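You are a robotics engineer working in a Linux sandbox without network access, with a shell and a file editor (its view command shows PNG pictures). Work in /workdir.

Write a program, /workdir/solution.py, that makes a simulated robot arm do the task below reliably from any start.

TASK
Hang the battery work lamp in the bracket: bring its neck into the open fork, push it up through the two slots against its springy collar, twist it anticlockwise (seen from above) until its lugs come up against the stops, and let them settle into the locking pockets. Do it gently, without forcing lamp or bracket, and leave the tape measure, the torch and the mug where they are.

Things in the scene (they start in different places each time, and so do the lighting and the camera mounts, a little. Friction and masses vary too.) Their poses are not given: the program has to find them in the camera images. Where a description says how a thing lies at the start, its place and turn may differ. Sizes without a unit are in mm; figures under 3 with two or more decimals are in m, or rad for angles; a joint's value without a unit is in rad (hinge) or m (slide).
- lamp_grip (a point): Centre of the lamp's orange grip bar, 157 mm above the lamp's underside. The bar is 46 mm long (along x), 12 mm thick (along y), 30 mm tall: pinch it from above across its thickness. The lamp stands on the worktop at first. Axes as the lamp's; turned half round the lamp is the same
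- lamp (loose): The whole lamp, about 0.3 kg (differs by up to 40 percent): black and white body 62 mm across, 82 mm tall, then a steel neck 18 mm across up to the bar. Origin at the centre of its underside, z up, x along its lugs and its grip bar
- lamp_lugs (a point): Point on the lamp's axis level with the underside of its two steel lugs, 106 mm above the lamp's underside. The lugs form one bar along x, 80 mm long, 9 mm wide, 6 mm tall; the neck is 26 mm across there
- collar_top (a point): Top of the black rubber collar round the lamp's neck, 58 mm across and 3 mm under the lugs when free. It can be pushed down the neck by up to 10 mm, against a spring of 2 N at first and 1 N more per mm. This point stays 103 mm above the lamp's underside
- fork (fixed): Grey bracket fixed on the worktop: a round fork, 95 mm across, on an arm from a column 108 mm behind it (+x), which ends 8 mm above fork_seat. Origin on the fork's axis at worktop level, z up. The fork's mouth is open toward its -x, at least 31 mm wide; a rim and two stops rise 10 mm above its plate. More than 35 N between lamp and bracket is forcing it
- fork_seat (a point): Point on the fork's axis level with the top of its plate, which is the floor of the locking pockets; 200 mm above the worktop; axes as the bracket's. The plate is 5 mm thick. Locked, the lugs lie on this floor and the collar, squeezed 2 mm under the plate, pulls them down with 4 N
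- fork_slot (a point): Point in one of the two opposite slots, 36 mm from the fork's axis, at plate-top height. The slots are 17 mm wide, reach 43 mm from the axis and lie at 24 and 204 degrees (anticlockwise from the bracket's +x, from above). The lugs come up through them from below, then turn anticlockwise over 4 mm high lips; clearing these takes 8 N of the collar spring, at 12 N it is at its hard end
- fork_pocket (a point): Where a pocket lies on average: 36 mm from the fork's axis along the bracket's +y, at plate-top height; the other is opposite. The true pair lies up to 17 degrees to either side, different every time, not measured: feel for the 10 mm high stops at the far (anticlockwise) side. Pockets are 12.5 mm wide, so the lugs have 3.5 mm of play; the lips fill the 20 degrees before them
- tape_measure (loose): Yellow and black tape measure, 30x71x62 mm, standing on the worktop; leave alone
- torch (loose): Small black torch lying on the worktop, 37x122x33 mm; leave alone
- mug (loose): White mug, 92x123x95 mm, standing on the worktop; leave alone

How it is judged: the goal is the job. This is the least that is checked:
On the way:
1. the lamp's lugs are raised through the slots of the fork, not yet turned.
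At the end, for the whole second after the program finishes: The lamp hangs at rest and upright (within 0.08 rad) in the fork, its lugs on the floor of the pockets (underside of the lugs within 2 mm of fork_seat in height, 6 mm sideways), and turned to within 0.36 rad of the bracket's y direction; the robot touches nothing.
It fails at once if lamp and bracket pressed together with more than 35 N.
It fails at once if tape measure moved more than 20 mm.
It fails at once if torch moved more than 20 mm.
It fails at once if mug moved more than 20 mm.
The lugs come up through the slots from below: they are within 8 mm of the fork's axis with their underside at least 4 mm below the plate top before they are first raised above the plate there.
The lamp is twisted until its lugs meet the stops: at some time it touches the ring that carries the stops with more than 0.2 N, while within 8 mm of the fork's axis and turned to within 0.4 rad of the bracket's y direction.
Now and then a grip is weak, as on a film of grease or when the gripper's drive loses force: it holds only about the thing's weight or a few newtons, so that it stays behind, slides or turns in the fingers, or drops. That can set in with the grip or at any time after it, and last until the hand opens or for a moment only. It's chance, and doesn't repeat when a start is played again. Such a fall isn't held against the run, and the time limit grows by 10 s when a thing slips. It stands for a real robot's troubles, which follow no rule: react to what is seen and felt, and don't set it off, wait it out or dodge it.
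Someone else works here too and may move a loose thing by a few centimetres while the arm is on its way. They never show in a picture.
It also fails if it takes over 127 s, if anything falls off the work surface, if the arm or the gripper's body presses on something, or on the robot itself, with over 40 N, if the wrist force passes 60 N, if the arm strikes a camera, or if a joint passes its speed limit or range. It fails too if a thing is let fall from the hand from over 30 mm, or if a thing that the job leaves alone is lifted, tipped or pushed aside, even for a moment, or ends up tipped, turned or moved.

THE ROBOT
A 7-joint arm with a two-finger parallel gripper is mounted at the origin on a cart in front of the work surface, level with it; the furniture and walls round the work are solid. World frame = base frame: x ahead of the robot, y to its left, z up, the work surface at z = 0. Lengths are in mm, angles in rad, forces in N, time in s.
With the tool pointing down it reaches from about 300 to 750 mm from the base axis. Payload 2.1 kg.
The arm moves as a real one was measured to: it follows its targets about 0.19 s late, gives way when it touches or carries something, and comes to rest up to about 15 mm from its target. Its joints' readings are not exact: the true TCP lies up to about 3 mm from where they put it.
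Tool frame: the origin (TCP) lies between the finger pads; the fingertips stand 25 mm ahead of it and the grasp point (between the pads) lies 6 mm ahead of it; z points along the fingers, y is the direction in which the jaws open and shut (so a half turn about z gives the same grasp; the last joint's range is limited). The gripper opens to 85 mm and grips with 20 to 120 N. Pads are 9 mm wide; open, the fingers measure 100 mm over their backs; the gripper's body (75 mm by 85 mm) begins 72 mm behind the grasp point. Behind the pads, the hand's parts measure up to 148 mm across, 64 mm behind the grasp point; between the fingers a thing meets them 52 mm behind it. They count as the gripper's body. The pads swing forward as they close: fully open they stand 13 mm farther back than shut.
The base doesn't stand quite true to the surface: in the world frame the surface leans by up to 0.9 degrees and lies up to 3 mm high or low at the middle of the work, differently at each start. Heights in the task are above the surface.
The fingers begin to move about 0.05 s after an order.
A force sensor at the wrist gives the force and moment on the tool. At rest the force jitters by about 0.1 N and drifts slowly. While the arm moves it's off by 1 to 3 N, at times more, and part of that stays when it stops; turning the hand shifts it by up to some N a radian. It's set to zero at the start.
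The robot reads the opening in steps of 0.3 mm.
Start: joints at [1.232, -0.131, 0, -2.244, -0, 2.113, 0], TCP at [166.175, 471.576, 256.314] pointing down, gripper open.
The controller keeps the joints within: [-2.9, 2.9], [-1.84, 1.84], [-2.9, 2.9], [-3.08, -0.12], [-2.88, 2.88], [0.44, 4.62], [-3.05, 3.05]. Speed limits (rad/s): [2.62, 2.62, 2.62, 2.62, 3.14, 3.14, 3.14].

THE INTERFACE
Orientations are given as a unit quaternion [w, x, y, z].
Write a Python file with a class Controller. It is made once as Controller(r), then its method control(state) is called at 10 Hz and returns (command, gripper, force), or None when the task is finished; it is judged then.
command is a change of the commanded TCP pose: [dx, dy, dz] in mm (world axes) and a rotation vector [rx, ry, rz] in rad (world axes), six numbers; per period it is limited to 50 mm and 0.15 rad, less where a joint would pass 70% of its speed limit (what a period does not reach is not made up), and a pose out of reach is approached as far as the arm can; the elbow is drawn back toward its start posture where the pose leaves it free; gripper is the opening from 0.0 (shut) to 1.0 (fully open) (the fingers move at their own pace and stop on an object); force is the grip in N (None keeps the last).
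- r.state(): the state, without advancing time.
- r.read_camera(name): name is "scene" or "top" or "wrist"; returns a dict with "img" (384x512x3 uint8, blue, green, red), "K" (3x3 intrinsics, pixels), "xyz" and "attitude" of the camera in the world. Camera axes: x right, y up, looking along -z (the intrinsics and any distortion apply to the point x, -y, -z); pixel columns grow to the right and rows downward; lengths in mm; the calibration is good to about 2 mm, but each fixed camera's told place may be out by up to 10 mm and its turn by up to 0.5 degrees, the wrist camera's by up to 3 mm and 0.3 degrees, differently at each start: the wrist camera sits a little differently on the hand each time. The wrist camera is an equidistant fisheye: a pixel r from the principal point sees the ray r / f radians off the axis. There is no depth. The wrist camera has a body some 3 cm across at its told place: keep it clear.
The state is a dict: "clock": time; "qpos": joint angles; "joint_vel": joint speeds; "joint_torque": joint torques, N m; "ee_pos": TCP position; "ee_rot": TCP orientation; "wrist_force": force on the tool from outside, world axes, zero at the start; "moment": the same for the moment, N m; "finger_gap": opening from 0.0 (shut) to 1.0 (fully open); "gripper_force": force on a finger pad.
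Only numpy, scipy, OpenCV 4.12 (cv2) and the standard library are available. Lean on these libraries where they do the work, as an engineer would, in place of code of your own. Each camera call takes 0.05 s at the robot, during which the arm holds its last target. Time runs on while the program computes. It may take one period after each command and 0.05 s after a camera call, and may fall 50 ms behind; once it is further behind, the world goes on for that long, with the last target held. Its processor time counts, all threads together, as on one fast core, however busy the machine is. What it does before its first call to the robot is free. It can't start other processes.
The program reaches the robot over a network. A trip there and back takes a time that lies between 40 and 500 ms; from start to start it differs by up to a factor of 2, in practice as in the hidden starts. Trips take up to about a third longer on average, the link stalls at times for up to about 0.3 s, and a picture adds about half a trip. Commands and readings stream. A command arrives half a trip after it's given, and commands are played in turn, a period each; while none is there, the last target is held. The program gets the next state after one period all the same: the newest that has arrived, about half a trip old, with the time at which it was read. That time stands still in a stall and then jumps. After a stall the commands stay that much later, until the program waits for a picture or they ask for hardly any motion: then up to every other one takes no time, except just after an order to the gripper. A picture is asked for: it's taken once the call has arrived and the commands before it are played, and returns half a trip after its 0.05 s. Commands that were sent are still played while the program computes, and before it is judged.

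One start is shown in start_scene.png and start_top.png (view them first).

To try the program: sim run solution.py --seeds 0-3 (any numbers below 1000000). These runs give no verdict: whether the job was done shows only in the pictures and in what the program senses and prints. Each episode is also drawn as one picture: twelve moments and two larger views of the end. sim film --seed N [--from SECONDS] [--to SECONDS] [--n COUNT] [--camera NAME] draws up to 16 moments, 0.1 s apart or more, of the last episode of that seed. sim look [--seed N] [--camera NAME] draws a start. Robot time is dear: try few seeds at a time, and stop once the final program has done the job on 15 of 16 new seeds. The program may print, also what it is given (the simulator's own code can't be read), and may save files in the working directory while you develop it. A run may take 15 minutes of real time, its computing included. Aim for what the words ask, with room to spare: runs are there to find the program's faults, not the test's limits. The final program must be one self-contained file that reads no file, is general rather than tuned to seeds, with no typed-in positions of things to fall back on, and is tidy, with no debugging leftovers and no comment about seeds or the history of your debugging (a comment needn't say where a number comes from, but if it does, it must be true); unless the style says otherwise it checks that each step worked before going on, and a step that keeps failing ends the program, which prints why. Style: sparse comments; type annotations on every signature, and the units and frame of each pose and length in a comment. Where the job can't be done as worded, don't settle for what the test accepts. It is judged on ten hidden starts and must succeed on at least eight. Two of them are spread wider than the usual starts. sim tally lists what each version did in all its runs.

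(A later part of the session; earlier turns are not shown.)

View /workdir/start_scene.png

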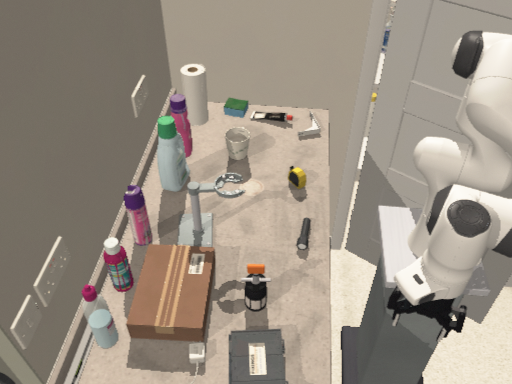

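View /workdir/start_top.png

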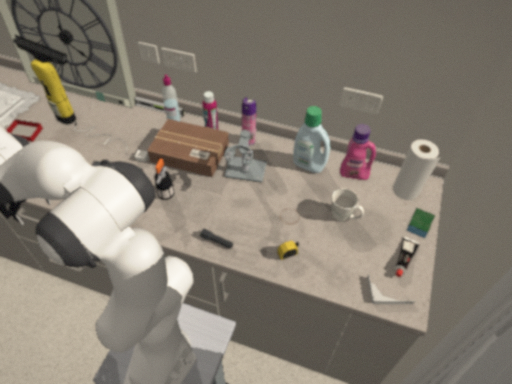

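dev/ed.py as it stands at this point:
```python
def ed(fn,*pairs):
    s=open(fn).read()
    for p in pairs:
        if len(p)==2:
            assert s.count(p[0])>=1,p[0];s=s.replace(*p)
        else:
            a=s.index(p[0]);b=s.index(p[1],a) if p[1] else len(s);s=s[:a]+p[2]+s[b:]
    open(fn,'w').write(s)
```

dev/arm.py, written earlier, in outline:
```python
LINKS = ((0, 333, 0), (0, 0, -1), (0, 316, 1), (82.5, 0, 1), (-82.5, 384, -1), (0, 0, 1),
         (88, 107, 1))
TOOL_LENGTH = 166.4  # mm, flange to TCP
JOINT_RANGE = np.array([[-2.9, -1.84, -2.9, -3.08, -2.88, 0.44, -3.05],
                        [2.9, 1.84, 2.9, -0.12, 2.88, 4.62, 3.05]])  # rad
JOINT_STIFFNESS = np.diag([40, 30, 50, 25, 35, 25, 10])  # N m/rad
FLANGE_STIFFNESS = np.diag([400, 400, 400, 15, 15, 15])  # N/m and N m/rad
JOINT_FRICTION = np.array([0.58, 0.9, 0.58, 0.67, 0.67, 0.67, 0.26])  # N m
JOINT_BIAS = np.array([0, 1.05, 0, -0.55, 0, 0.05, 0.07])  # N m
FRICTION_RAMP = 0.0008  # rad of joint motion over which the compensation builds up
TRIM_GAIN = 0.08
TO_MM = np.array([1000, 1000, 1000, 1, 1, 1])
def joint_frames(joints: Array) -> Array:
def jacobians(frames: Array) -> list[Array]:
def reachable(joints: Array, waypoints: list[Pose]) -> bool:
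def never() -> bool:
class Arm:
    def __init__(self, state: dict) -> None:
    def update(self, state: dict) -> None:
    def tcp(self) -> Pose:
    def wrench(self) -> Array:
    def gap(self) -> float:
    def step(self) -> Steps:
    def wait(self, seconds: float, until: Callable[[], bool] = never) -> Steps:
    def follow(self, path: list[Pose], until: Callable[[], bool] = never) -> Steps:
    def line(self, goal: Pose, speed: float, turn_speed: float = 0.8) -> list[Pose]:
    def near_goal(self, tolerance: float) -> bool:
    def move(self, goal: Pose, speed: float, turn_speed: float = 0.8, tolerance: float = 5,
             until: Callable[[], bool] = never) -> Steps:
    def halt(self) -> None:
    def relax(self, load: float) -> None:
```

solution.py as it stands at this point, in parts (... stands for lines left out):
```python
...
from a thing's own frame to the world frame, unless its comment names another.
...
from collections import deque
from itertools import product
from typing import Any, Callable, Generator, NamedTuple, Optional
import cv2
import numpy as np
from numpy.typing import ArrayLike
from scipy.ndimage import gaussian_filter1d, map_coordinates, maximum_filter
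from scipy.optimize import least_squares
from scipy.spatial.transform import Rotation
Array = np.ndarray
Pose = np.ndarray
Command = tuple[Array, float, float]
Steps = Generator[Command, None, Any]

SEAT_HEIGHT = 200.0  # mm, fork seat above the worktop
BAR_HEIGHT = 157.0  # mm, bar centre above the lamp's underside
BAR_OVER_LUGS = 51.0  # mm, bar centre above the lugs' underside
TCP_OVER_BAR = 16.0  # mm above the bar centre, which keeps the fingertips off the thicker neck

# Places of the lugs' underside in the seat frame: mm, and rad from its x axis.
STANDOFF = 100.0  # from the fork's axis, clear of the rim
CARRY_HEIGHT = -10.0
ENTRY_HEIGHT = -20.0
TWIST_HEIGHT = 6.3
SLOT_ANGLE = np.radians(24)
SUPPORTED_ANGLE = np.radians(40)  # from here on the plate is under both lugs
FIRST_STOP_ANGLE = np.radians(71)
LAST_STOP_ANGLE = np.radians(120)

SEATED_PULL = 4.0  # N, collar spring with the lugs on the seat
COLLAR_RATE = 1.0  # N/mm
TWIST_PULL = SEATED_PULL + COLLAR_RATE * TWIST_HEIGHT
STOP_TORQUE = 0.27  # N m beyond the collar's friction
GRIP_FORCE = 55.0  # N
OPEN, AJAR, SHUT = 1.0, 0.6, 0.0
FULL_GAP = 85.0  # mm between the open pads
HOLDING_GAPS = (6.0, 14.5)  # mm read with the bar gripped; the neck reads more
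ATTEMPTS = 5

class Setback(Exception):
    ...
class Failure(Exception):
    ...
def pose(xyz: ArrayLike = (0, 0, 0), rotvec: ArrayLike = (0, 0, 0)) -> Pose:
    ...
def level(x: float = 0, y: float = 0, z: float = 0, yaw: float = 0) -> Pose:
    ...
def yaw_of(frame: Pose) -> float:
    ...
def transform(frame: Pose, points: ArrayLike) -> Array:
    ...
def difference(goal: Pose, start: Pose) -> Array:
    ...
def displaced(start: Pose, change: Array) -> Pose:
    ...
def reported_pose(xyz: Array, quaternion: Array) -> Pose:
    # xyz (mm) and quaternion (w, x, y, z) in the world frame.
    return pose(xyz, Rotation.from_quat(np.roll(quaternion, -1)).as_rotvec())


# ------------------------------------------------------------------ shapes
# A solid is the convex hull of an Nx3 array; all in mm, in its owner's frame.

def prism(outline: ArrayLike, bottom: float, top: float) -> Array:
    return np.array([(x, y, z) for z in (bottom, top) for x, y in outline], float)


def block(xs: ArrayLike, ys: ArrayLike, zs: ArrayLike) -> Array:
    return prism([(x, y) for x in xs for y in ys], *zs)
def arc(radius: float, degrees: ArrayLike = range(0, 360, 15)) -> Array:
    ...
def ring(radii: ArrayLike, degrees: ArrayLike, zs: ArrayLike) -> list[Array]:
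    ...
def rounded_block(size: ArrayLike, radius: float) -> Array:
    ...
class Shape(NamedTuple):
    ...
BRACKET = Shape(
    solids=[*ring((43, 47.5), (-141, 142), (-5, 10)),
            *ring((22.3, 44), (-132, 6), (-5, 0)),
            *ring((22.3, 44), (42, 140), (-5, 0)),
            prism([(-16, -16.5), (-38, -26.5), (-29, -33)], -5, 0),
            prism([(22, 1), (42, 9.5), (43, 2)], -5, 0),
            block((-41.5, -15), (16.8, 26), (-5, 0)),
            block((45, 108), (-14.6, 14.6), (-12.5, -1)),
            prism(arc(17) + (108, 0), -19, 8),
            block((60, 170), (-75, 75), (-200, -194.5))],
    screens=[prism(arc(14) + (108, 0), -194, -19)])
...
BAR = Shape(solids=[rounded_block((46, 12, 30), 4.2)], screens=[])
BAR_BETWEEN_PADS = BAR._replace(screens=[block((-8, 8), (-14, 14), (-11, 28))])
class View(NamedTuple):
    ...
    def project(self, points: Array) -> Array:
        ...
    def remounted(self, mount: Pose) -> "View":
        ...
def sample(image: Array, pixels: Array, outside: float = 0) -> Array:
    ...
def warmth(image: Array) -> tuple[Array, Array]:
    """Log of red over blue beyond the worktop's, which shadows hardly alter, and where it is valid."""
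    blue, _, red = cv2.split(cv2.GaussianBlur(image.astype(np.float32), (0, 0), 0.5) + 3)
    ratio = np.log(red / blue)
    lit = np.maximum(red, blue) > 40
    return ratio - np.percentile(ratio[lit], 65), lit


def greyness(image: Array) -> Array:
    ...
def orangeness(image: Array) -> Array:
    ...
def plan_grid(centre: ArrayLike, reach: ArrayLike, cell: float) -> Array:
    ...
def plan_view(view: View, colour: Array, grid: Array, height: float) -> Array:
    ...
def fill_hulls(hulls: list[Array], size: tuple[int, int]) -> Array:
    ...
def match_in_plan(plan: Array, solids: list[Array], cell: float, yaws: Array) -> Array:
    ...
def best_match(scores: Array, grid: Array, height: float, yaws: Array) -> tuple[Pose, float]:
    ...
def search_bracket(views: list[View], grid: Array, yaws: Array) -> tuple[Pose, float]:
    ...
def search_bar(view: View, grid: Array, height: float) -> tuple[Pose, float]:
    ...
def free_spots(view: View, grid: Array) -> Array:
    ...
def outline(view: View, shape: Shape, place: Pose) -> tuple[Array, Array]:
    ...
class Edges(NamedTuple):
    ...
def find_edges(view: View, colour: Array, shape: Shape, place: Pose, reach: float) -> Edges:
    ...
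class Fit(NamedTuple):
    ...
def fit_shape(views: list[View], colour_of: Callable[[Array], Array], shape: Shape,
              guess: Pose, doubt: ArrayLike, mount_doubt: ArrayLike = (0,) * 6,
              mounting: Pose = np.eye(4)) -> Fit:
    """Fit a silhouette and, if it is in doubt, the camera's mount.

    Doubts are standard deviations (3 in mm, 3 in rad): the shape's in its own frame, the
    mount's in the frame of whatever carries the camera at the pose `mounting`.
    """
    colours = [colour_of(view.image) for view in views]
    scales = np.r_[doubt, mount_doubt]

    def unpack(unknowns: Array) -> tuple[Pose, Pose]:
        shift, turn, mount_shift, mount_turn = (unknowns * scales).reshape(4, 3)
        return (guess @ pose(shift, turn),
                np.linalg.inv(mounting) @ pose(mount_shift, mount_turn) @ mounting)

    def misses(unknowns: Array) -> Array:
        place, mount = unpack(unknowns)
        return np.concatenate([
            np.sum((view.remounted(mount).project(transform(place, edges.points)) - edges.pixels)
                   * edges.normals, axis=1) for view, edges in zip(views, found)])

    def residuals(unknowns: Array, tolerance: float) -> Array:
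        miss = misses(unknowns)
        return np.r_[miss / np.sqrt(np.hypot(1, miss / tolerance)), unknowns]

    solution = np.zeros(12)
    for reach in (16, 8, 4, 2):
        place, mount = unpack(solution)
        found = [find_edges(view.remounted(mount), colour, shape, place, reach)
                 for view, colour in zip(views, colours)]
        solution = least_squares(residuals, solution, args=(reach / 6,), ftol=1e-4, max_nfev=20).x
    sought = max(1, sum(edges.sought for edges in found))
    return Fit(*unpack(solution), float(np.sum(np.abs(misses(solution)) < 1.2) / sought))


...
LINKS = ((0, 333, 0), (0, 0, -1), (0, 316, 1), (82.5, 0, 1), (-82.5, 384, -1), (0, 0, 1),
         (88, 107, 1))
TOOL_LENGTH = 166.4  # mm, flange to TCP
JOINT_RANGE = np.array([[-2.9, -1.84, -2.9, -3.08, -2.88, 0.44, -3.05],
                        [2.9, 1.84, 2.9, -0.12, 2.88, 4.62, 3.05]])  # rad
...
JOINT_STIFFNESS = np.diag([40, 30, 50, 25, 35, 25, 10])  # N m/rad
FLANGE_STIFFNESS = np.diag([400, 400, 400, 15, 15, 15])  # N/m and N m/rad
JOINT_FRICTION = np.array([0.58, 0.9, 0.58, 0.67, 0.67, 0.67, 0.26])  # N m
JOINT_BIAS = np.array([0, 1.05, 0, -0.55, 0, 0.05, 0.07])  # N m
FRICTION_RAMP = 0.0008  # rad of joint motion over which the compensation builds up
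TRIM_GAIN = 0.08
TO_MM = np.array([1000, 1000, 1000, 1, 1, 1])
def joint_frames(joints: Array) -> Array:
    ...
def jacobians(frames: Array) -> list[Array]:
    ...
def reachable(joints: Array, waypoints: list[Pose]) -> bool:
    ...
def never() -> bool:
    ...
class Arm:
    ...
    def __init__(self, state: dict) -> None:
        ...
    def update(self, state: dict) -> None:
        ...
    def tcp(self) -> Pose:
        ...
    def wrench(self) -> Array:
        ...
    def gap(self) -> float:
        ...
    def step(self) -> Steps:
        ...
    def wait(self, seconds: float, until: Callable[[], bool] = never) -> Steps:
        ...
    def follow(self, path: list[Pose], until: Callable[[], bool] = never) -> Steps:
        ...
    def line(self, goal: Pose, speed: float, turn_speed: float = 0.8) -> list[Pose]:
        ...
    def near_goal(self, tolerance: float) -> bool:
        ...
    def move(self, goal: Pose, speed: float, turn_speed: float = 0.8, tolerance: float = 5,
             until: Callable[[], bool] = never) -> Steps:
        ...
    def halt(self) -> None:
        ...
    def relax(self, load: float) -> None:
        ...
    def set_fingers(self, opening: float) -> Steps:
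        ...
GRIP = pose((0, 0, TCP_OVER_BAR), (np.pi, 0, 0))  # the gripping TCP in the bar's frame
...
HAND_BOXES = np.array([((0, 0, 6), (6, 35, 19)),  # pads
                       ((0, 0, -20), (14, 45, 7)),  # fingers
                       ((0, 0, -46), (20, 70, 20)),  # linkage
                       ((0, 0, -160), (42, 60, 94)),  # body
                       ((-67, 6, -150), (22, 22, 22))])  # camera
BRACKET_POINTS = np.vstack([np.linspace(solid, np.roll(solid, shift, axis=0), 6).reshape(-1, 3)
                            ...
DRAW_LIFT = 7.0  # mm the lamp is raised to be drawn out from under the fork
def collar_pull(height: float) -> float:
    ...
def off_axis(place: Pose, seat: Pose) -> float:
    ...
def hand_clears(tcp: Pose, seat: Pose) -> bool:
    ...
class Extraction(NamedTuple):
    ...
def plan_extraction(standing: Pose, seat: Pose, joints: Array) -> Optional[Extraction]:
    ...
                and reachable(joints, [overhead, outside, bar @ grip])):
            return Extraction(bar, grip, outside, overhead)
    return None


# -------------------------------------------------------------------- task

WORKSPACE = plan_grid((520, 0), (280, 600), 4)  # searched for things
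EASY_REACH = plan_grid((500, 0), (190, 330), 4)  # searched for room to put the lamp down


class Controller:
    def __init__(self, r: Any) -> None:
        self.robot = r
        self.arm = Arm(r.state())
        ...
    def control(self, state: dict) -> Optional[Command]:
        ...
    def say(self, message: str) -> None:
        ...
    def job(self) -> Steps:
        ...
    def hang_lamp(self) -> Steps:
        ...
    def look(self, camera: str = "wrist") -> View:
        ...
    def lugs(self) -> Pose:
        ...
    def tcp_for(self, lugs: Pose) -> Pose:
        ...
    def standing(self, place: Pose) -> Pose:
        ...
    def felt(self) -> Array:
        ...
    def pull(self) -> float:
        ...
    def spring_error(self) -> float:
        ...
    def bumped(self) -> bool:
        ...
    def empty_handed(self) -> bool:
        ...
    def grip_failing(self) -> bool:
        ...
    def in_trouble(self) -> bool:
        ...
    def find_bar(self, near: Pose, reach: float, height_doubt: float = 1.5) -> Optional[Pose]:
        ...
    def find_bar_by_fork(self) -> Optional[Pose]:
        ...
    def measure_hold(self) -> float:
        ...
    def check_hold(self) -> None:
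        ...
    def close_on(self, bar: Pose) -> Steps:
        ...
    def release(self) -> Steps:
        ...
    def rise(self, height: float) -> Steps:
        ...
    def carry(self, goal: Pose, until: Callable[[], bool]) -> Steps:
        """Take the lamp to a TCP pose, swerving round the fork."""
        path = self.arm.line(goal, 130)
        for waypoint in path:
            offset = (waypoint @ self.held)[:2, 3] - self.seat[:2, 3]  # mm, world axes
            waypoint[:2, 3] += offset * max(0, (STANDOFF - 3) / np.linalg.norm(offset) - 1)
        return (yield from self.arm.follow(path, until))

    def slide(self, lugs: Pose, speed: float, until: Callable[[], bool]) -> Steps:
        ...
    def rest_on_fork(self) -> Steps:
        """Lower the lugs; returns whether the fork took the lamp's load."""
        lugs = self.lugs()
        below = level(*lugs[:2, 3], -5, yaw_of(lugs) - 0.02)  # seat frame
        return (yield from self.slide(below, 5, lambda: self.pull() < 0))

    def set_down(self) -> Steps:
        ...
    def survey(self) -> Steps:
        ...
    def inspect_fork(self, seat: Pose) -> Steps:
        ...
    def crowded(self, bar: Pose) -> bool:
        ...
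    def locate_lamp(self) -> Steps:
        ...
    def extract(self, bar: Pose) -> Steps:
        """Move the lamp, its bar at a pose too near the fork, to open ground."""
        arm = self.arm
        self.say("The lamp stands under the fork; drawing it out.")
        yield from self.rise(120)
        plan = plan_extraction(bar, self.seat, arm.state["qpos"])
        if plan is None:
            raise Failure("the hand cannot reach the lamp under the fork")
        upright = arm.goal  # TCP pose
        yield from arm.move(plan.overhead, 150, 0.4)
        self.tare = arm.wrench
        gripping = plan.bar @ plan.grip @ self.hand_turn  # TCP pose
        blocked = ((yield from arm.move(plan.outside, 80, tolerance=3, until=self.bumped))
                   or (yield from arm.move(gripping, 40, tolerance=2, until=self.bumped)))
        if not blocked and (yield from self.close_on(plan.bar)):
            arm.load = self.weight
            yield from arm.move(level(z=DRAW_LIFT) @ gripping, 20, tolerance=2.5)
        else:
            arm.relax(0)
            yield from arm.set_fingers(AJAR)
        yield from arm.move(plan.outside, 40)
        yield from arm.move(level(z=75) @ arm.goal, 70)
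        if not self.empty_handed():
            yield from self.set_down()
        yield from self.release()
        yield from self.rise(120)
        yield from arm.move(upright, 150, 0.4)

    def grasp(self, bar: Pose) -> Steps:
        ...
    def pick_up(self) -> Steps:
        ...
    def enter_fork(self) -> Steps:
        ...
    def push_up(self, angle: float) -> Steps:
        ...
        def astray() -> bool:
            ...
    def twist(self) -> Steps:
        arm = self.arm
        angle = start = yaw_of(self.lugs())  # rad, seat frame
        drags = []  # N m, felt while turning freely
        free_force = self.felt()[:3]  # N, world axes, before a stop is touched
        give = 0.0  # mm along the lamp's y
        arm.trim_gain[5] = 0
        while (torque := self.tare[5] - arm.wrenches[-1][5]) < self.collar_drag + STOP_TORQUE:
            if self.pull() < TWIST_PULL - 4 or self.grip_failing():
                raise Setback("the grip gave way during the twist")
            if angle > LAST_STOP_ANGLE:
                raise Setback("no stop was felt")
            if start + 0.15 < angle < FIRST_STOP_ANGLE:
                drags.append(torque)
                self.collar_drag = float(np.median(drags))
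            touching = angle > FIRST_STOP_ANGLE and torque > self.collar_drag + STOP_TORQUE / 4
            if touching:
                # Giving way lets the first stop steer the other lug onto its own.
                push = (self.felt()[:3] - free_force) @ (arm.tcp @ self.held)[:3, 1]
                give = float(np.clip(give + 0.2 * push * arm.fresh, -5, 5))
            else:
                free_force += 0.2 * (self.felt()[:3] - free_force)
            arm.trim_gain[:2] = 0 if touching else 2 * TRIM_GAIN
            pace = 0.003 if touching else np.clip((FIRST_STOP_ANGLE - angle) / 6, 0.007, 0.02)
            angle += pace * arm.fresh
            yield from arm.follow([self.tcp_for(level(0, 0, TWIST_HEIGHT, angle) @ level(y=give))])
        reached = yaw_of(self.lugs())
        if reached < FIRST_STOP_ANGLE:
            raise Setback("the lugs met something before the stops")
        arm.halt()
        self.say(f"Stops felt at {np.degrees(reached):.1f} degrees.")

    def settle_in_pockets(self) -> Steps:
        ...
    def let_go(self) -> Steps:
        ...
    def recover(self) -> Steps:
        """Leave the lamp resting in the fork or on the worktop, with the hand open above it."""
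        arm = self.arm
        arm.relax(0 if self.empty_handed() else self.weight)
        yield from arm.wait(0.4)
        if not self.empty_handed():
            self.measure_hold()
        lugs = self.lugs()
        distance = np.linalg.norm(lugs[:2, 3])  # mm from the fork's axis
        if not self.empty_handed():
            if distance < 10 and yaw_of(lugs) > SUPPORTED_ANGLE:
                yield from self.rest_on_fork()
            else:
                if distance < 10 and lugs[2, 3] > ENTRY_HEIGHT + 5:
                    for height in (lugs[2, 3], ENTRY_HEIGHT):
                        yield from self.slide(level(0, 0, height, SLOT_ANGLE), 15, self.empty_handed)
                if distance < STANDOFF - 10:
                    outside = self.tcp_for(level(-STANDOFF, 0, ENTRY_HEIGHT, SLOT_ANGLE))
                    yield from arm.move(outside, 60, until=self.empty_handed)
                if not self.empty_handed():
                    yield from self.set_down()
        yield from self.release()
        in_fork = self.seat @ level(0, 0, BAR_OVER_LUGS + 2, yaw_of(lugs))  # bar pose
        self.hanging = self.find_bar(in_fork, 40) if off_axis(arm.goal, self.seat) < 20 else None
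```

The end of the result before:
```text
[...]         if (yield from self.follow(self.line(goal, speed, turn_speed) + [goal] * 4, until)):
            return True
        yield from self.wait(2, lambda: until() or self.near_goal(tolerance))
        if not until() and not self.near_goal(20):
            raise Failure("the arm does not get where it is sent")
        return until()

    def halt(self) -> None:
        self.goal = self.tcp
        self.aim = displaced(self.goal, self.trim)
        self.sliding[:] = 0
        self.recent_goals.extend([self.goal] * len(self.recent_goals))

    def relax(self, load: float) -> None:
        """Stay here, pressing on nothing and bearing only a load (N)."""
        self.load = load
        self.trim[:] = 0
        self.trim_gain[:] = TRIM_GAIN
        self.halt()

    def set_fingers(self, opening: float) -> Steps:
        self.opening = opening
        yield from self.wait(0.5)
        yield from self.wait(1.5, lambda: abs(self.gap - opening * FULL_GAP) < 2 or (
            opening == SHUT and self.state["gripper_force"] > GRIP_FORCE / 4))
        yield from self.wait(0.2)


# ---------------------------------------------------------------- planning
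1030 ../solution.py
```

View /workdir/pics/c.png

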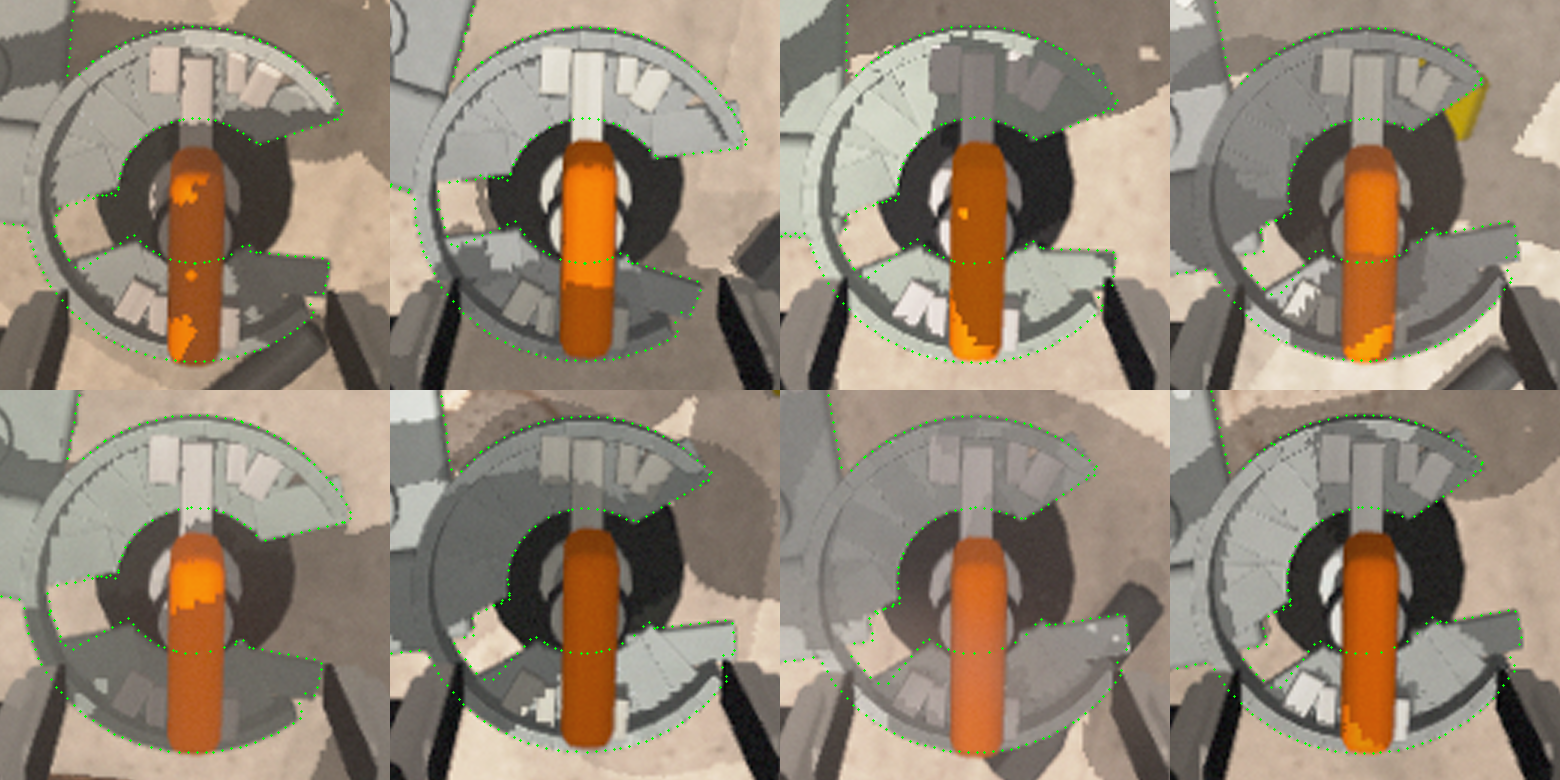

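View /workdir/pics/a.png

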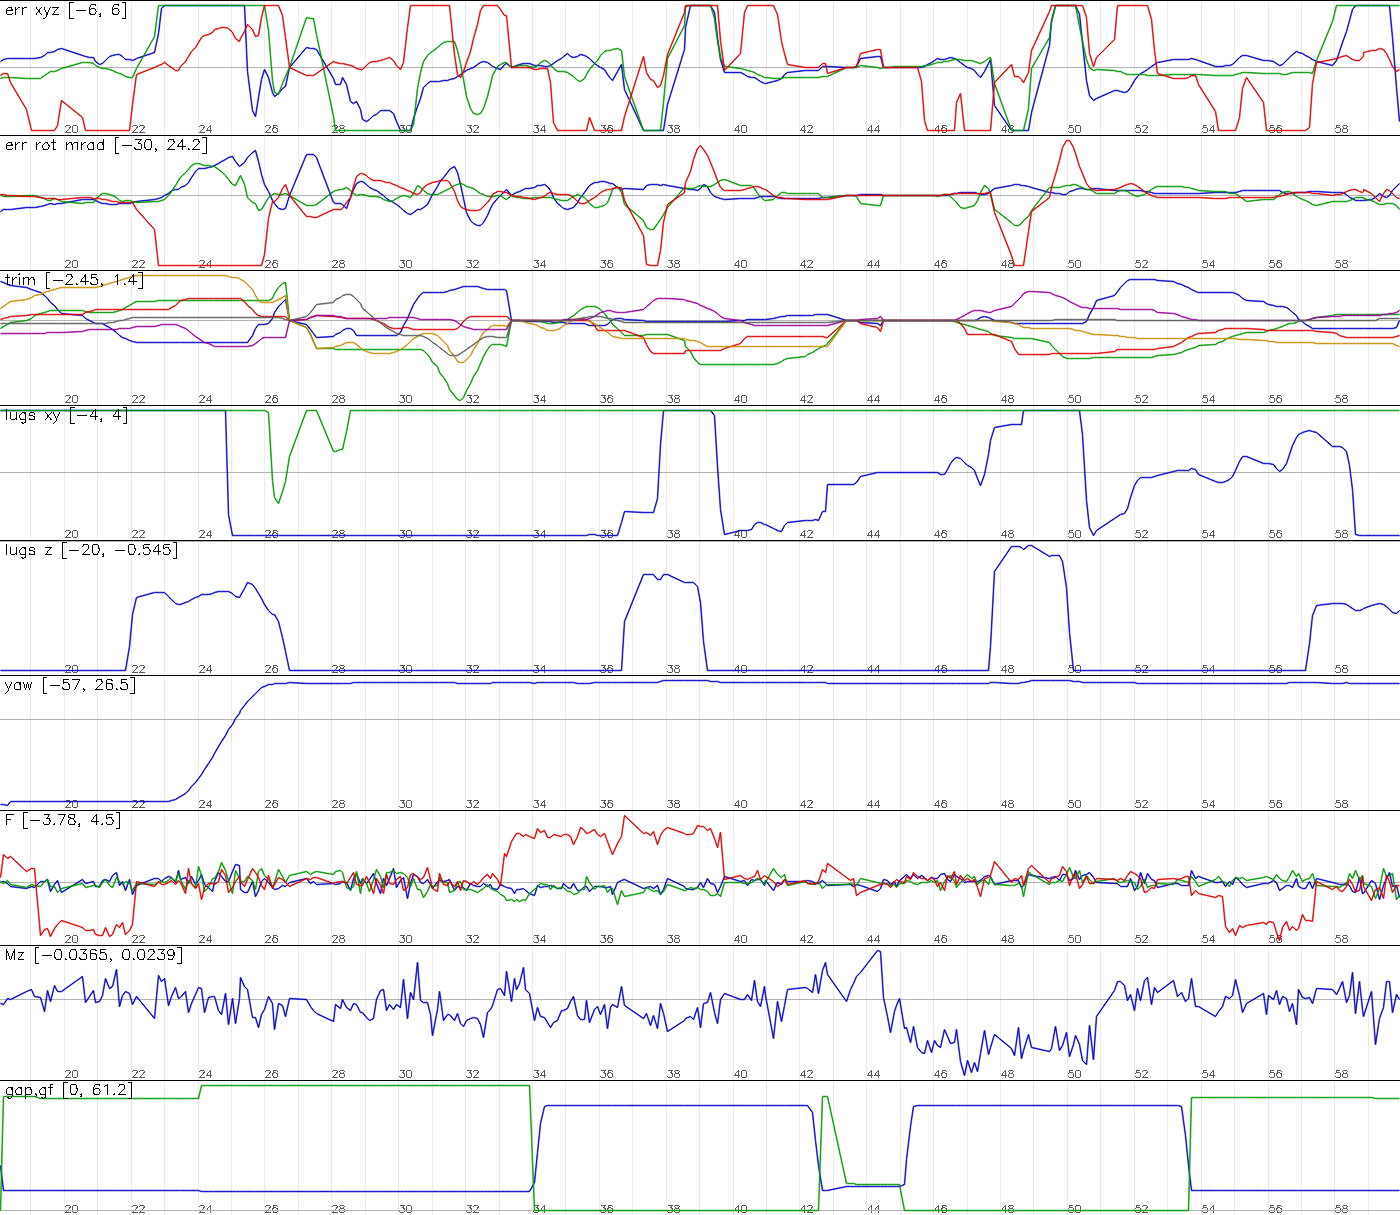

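```bash
cd /workdir/dev; python3 - <<'E'
from ed import ed
ed('top.py',("STANDOFF = 100.0","STANDOFF = 105.0"),("CARRY_HEIGHT = -10.0","CARRY_HEIGHT = -6.0"),("ENTRY_HEIGHT = -20.0","ENTRY_HEIGHT = -17.0"),
("def prism(outline: ArrayLike","def prism(corners: ArrayLike"),("for x, y in outline]","for x, y in corners]"),
("COLLAR_RATE * TWIST_HEIGHT\n","COLLAR_RATE * TWIST_HEIGHT  # N\n"),("    for reach in (16, 8, 4, 2):","    for reach in (16, 8, 4, 2):  # pixels"),
('"""Log of red over blue beyond the worktop\'s, which shadows hardly alter, and where it is valid."""','"""Log of red over blue, less the worktop\'s (shadows hardly alter it), and a valid mask."""'))
ed('bottom.py',("        for waypoint in path:\n","        radius = min(STANDOFF - 3, off_axis(self.arm.goal @ self.held, self.seat))  # mm\n        for waypoint in path:\n"),("(STANDOFF - 3) / np","radius / np"),
("        if not blocked and (yield","        yield from arm.move(level(z=75)",'''        holding = not blocked and (yield from self.close_on(plan.bar))
        if holding:
            arm.load = self.weight
            yield from arm.move(level(z=DRAW_LIFT) @ gripping, 20, tolerance=2.5)
            self.tare = arm.wrench
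            holding = not (yield from arm.move(plan.outside, 40, until=self.in_trouble))
        if not holding:
            arm.relax(0)
            yield from arm.set_fingers(AJAR)
            yield from arm.move(plan.outside, 40)
'''),("        reached = yaw_of(self.lugs())\n","        reached = yaw_of(self.lugs())  # rad, seat frame\n"),("        lugs = self.lugs()\n","        lugs = self.lugs()  # seat frame\n"),
("  # searched for things","  # world mm, searched for things"),("  # searched for room to put the lamp down","  # world mm, searched for free spots"))
E
cat top.py arm.py bottom.py > ../solution.py; cd ..; sim run solution.py --seeds 200-207 | tee f1.txt | grep -v -e printed -e drawn -e 'Neck in'
```

```text
seed 200: ran (52.11 s, 0.53 s of it while the program computed)
  peaks (forces smoothed over 0.04 s; joint_speed as a share of its limit): {'wrist_N': 15.52, 'joint_speed': 0.32}
      8.5 s  Fork found at [ 516.4 -147.1  200.9] mm.
     19.8 s  Lamp lifted, 3.9 N.
     32.4 s  Lugs above the lips, collar at 9.7 N.
     45.6 s  Stops felt at 96.9 degrees.
     47.9 s  Lugs landed -0.6 mm from the seat's height.
     50.1 s  Done: the lamp hangs 1.1 mm from the fork's axis, turned 94.0 degrees.
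seed 201: ran (52.93 s, 0.52 s of it while the program computed)
  peaks (forces smoothed over 0.04 s; joint_speed as a share of its limit): {'wrist_N': 13.43, 'joint_speed': 0.32}
      8.9 s  Fork found at [521.5 -57.5 197.8] mm.
     20.7 s  Lamp lifted, 2.5 N.
     34.0 s  Lugs above the lips, collar at 10.0 N.
     46.5 s  Stops felt at 95.7 degrees.
     49.0 s  Lugs landed -0.3 mm from the seat's height.
     51.1 s  Done: the lamp hangs 1.1 mm from the fork's axis, turned 93.1 degrees.
seed 202: ran (51.59 s, 0.56 s of it while the program computed)
  peaks (forces smoothed over 0.04 s; joint_speed as a share of its limit): {'wrist_N': 14.62, 'joint_speed': 0.33}
      8.6 s  Fork found at [552.4 -51.4 198.5] mm.
     20.2 s  Lamp lifted, 3.5 N.
     33.2 s  Lugs above the lips, collar at 9.9 N.
     45.1 s  Stops felt at 92.8 degrees.
     47.4 s  Lugs landed -0.6 mm from the seat's height.
     49.6 s  Done: the lamp hangs 1.3 mm from the fork's axis, turned 90.2 degrees.
seed 203: ran (61.73 s, 0.47 s of it while the program computed)
  peaks (forces smoothed over 0.04 s; joint_speed as a share of its limit): {'wrist_N': 14.83, 'joint_speed': 0.31}; upsets: ['lamp was moved 23 mm at 15.8 s']
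     10.4 s  Fork found at [ 454.9 -128.6  199.6] mm.
     26.5 s  Lamp lifted, 4.2 N.
     40.4 s  Lugs above the lips, collar at 9.8 N.
     54.5 s  Stops felt at 104.3 degrees.
     57.1 s  Lugs landed -0.6 mm from the seat's height.
     59.6 s  Done: the lamp hangs 2.1 mm from the fork's axis, turned 103.1 degrees.
seed 204: ran (46.99 s, 0.56 s of it while the program computed)
  peaks (forces smoothed over 0.04 s; joint_speed as a share of its limit): {'wrist_N': 14.65, 'joint_speed': 0.33}
      8.7 s  Fork found at [601.2   1.7 202.2] mm.
     20.5 s  Lamp lifted, 3.6 N.
     32.4 s  Lugs above the lips, collar at 10.0 N.
     40.6 s  Stops felt at 81.2 degrees.
     42.8 s  Lugs landed -0.6 mm from the seat's height.
     45.1 s  Done: the lamp hangs 0.7 mm from the fork's axis, turned 79.8 degrees.
seed 205: ran (49.61 s, 0.47 s of it while the program computed)
  peaks (forces smoothed over 0.04 s; joint_speed as a share of its limit): {'wrist_N': 14.22, 'joint_speed': 0.33}; upsets: ['lamp was moved 21 mm at 13.1 s']
      8.8 s  Fork found at [615.1  18.2 202.5] mm.
     21.6 s  Lamp lifted, 3.5 N.
     33.6 s  Lugs above the lips, collar at 10.3 N.
     43.2 s  Stops felt at 82.7 degrees.
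     45.5 s  Lugs landed -0.4 mm from the seat's height.
     47.8 s  Done: the lamp hangs 0.9 mm from the fork's axis, turned 80.6 degrees.
seed 206: ran (57.52 s, 0.48 s of it while the program computed)
  peaks (forces smoothed over 0.04 s; joint_speed as a share of its limit): {'wrist_N': 13.48, 'joint_speed': 0.33}; upsets: ['lamp was moved 22 mm at 15.5 s']
      9.7 s  Fork found at [534.8 -97.  198.2] mm.
     25.6 s  Lamp lifted, 2.7 N.
     41.0 s  Lugs above the lips, collar at 10.3 N.
     50.6 s  Stops felt at 82.0 degrees.
     52.8 s  Lugs landed -0.6 mm from the seat's height.
     55.5 s  Done: the lamp hangs 1.2 mm from the fork's axis, turned 79.5 degrees.
seed 207: ran (52.31 s, 0.59 s of it while the program computed)
  peaks (forces smoothed over 0.04 s; joint_speed as a share of its limit): {'wrist_N': 13.96, 'joint_speed': 0.33}; upsets: ['lamp was moved 16 mm at 11.0 s']
      8.3 s  Fork found at [ 512.3 -125.8  202.9] mm.
     20.1 s  Lamp lifted, 2.9 N.
     34.0 s  Lugs above the lips, collar at 9.9 N.
     45.8 s  Stops felt at 94.0 degrees.
     48.1 s  Lugs landed -0.6 mm from the seat's height.
     50.5 s  Done: the lamp hangs 1.0 mm from the fork's axis, turned 91.8 degrees.
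8 run
```

```bash
cd /workdir; sim run solution.py --seeds 208-215 | tee f2.txt | grep -v -e printed -e drawn -e 'Neck in'; sim run solution.py --seeds 13 | tee f3.txt
python3 - <<'E'
import re,cv2,numpy as np
fs=re.findall(r'picture: (\S+)',open('f1.txt').read()+open('f2.txt').read());im=[]
for f in fs:
    i=cv2.resize(cv2.imread(f)[850:960,255:365],None,fx=3.2,fy=3.2,interpolation=2);cv2.putText(i,f[-7:-4],(4,22),0,.7,(0,0,255),2);im.append(i)
cv2.imwrite('pics/c.png',np.vstack([np.hstack(im[i:i+4]) for i in range(0,len(im)//4*4,4)]));print(len(fs))
E
```

View /workdir/pics/c.png

```text
seed 208: ran (62.09 s, 0.61 s of it while the program computed)
  peaks (forces smoothed over 0.04 s; joint_speed as a share of its limit): {'wrist_N': 14.39, 'joint_speed': 0.35}
     10.1 s  Fork found at [644.6 -29.4 203. ] mm.
     25.8 s  Lamp lifted, 3.5 N.
     40.9 s  Lugs above the lips, collar at 9.7 N.
     54.9 s  Stops felt at 104.7 degrees.
     57.4 s  Lugs landed -0.9 mm from the seat's height.
     60.0 s  Done: the lamp hangs 0.9 mm from the fork's axis, turned 102.0 degrees.
seed 209: ran (54.28 s, 0.61 s of it while the program computed)
  peaks (forces smoothed over 0.04 s; joint_speed as a share of its limit): {'wrist_N': 13.98, 'joint_speed': 0.33}
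      9.2 s  Fork found at [544.9   4.7 203.1] mm.
     21.8 s  Lamp lifted, 2.6 N.
     34.6 s  Lugs above the lips, collar at 10.4 N.
     47.6 s  Stops felt at 100.6 degrees.
     49.9 s  Lugs landed -0.4 mm from the seat's height.
     52.3 s  Done: the lamp hangs 0.7 mm from the fork's axis, turned 99.4 degrees.
seed 210: ran (57.32 s, 0.62 s of it while the program computed)
  peaks (forces smoothed over 0.04 s; joint_speed as a share of its limit): {'wrist_N': 13.63, 'joint_speed': 0.33}; upsets: ['lamp was moved 23 mm at 14.0 s']
      8.9 s  Fork found at [ 554.3 -147.   200.7] mm.
     24.0 s  Lamp lifted, 2.6 N.
     38.4 s  Lugs above the lips, collar at 10.4 N.
     50.9 s  Stops felt at 97.0 degrees.
     53.0 s  Lugs landed -0.3 mm from the seat's height.
     55.4 s  Done: the lamp hangs 1.2 mm from the fork's axis, turned 94.8 degrees.
seed 211: ran (55.36 s, 0.67 s of it while the program computed)
  peaks (forces smoothed over 0.04 s; joint_speed as a share of its limit): {'wrist_N': 14.64, 'joint_speed': 0.33}; upsets: ['lamp was moved 22 mm at 12.9 s']
      8.7 s  Fork found at [561.2 -24.8 201. ] mm.
     21.1 s  Lamp lifted, 3.0 N.
     33.7 s  Lugs above the lips, collar at 10.2 N.
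     49.0 s  Stops felt at 110.2 degrees.
     51.3 s  Lugs landed -0.3 mm from the seat's height.
     53.5 s  Done: the lamp hangs 1.3 mm from the fork's axis, turned 108.9 degrees.
seed 212: ran (47.56 s, 0.52 s of it while the program computed)
  peaks (forces smoothed over 0.04 s; joint_speed as a share of its limit): {'wrist_N': 13.32, 'joint_speed': 0.33}
      8.0 s  Fork found at [525.3 -16.1 204.2] mm.
     19.3 s  Lamp lifted, 2.7 N.
     32.3 s  Lugs above the lips, collar at 10.5 N.
     41.5 s  Stops felt at 82.9 degrees.
     43.6 s  Lugs landed -0.3 mm from the seat's height.
     45.8 s  Done: the lamp hangs 1.1 mm from the fork's axis, turned 80.6 degrees.
seed 213: ran (56.82 s, 0.55 s of it while the program computed)
  peaks (forces smoothed over 0.04 s; joint_speed as a share of its limit): {'wrist_N': 14.75, 'joint_speed': 0.34}
      9.2 s  Fork found at [ 573.8 -147.5  202.5] mm.
     23.4 s  Lamp lifted, 2.6 N.
     36.5 s  Lugs above the lips, collar at 10.4 N.
     50.1 s  Stops felt at 103.2 degrees.
     52.4 s  Lugs landed -0.0 mm from the seat's height.
     54.8 s  Done: the lamp hangs 1.7 mm from the fork's axis, turned 101.4 degrees.
seed 214: ran (61.83 s, 0.52 s of it while the program computed)
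  peaks (forces smoothed over 0.04 s; joint_speed as a share of its limit): {'wrist_N': 14.37, 'joint_speed': 0.32}; upsets: ['lamp was moved 24 mm at 14.5 s']
      9.6 s  Fork found at [477.3 -97.1 200.2] mm.
     25.6 s  Lamp lifted, 4.1 N.
     40.5 s  Lugs above the lips, collar at 10.3 N.
     54.9 s  Stops felt at 104.6 degrees.
     57.2 s  Lugs landed -0.3 mm from the seat's height.
     59.8 s  Done: the lamp hangs 1.6 mm from the fork's axis, turned 102.8 degrees.
seed 215: ran (48.68 s, 0.53 s of it while the program computed)
  peaks (forces smoothed over 0.04 s; joint_speed as a share of its limit): {'wrist_N': 13.57, 'joint_speed': 0.33}; upsets: ['lamp was moved 25 mm at 2.8 s']
      8.4 s  Fork found at [568.1 -63.8 199.6] mm.
     20.9 s  Lamp lifted, 3.8 N.
     33.3 s  Lugs above the lips, collar at 10.3 N.
     42.6 s  Stops felt at 80.7 degrees.
     44.5 s  Lugs landed -0.0 mm from the seat's height.
     46.9 s  Done: the lamp hangs 1.1 mm from the fork's axis, turned 78.1 degrees.
8 run
seed 13: ran (93.83 s, 0.69 s of it while the program computed)
  peaks (forces smoothed over 0.04 s; joint_speed as a share of its limit): {'wrist_N': 15.04, 'joint_speed': 0.45}; upsets: ['lamp was moved 32 mm at 4.5 s']
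  printed:
     10.2 s  Fork found at [623.5  24.3 201.9] mm.
     12.3 s  The lamp stands under the fork; drawing it out.
     59.7 s  Lamp lifted, 3.4 N.
     66.5 s  Neck in the fork.
     71.4 s  Lugs above the lips, collar at 9.9 N.
     86.6 s  Stops felt at 109.7 degrees.
     89.1 s  Lugs landed -1.0 mm from the seat's height.
     91.7 s  Done: the lamp hangs 1.0 mm from the fork's axis, turned 107.1 degrees.
seed 13 drawn, picture: /workdir/pics/film_60_13.png
1 run
16
```

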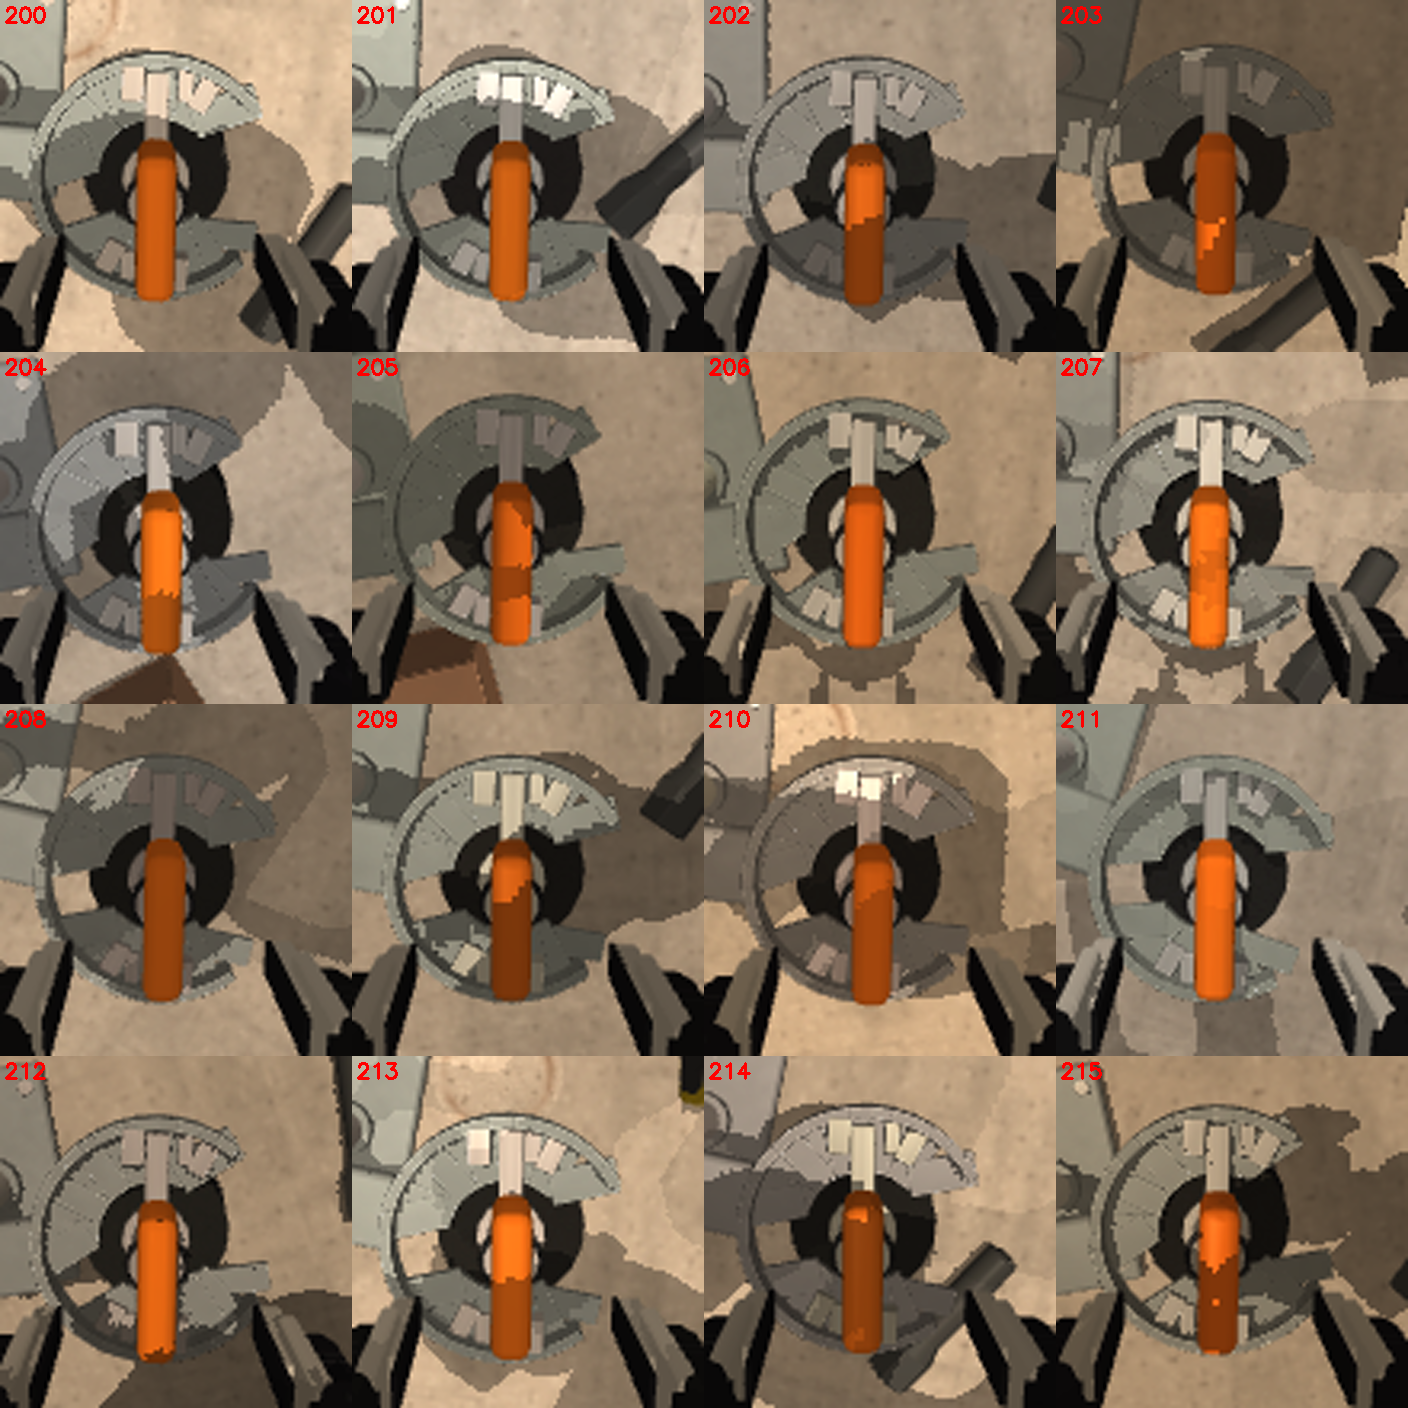

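```bash
cd /workdir; sim tally; grep -n -i -E 'seed|dbg|pickle|open\(' solution.py; python3 - <<'E'
import ast,re
s=open('solution.py').read();t=ast.parse(s)
F=[n for n in ast.walk(t) if isinstance(n,ast.FunctionDef)]
print('unannotated',[n.name for n in F if n.returns is None or any(a.annotation is None and a.arg!='self' for a in n.args.args)])
print('unused',[w for w in {n.name for n in F}|set(re.findall(r'^([A-Z_]+) =',s,re.M)) if len(re.findall(r'\b'+w+r'\b',s))<2])
E
cat f1.txt f2.txt | grep -c 'was moved'
```

```text
versions 1-5: 20 runs
version 6, dev/t.py: 1 runs, on seeds 1; peak wrist force 2 N, highest fall 0 mm, largest shift of a thing to be left alone 0 mm
version 7, dev/t.py: 1 runs, on seeds 1; peak wrist force 19 N, highest fall 0 mm, largest shift of a thing to be left alone 0 mm
version 8, dev/t.py: 1 runs, on seeds 1; peak wrist force 2 N, highest fall 0 mm, largest shift of a thing to be left alone 0 mm
version 9, dev/t.py: 1 runs, on seeds 1; peak wrist force 4 N, highest fall 0 mm, largest shift of a thing to be left alone 0 mm
version 10, dev/t.py: 1 runs, on seeds 1; peak wrist force 14 N, highest fall 0 mm, largest shift of a thing to be left alone 0 mm
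version 11, dev/t.py: 1 runs, on seeds 1; peak wrist force 14 N, highest fall 0 mm, largest shift of a thing to be left alone 0 mm
version 12, dev/t.py: 6 runs, on seeds 2-7; peak wrist force 16 N, highest fall 0 mm, largest shift of a thing to be left alone 0 mm
version 13, dev/t.py: 1 runs, on seeds 13; peak wrist force 2 N, highest fall 0 mm, largest shift of a thing to be left alone 0 mm
version 14, dev/t.py: 1 runs, on seeds 13; peak wrist force 16 N, highest fall 0 mm, largest shift of a thing to be left alone 0 mm
version 15, dev/t.py: 1 runs, on seeds 4; peak wrist force 14 N, highest fall 0 mm, largest shift of a thing to be left alone 0 mm
version 16, dev/t.py: 8 runs, on seeds 100-107; peak wrist force 15 N, highest fall 0 mm, largest shift of a thing to be left alone 0 mm
version 17, solution.py as it stands: 17 runs, on seeds 13,200-215; peak wrist force 16 N, highest fall 0 mm, largest shift of a thing to be left alone 0 mm
unannotated []
unused ['control']
8
```

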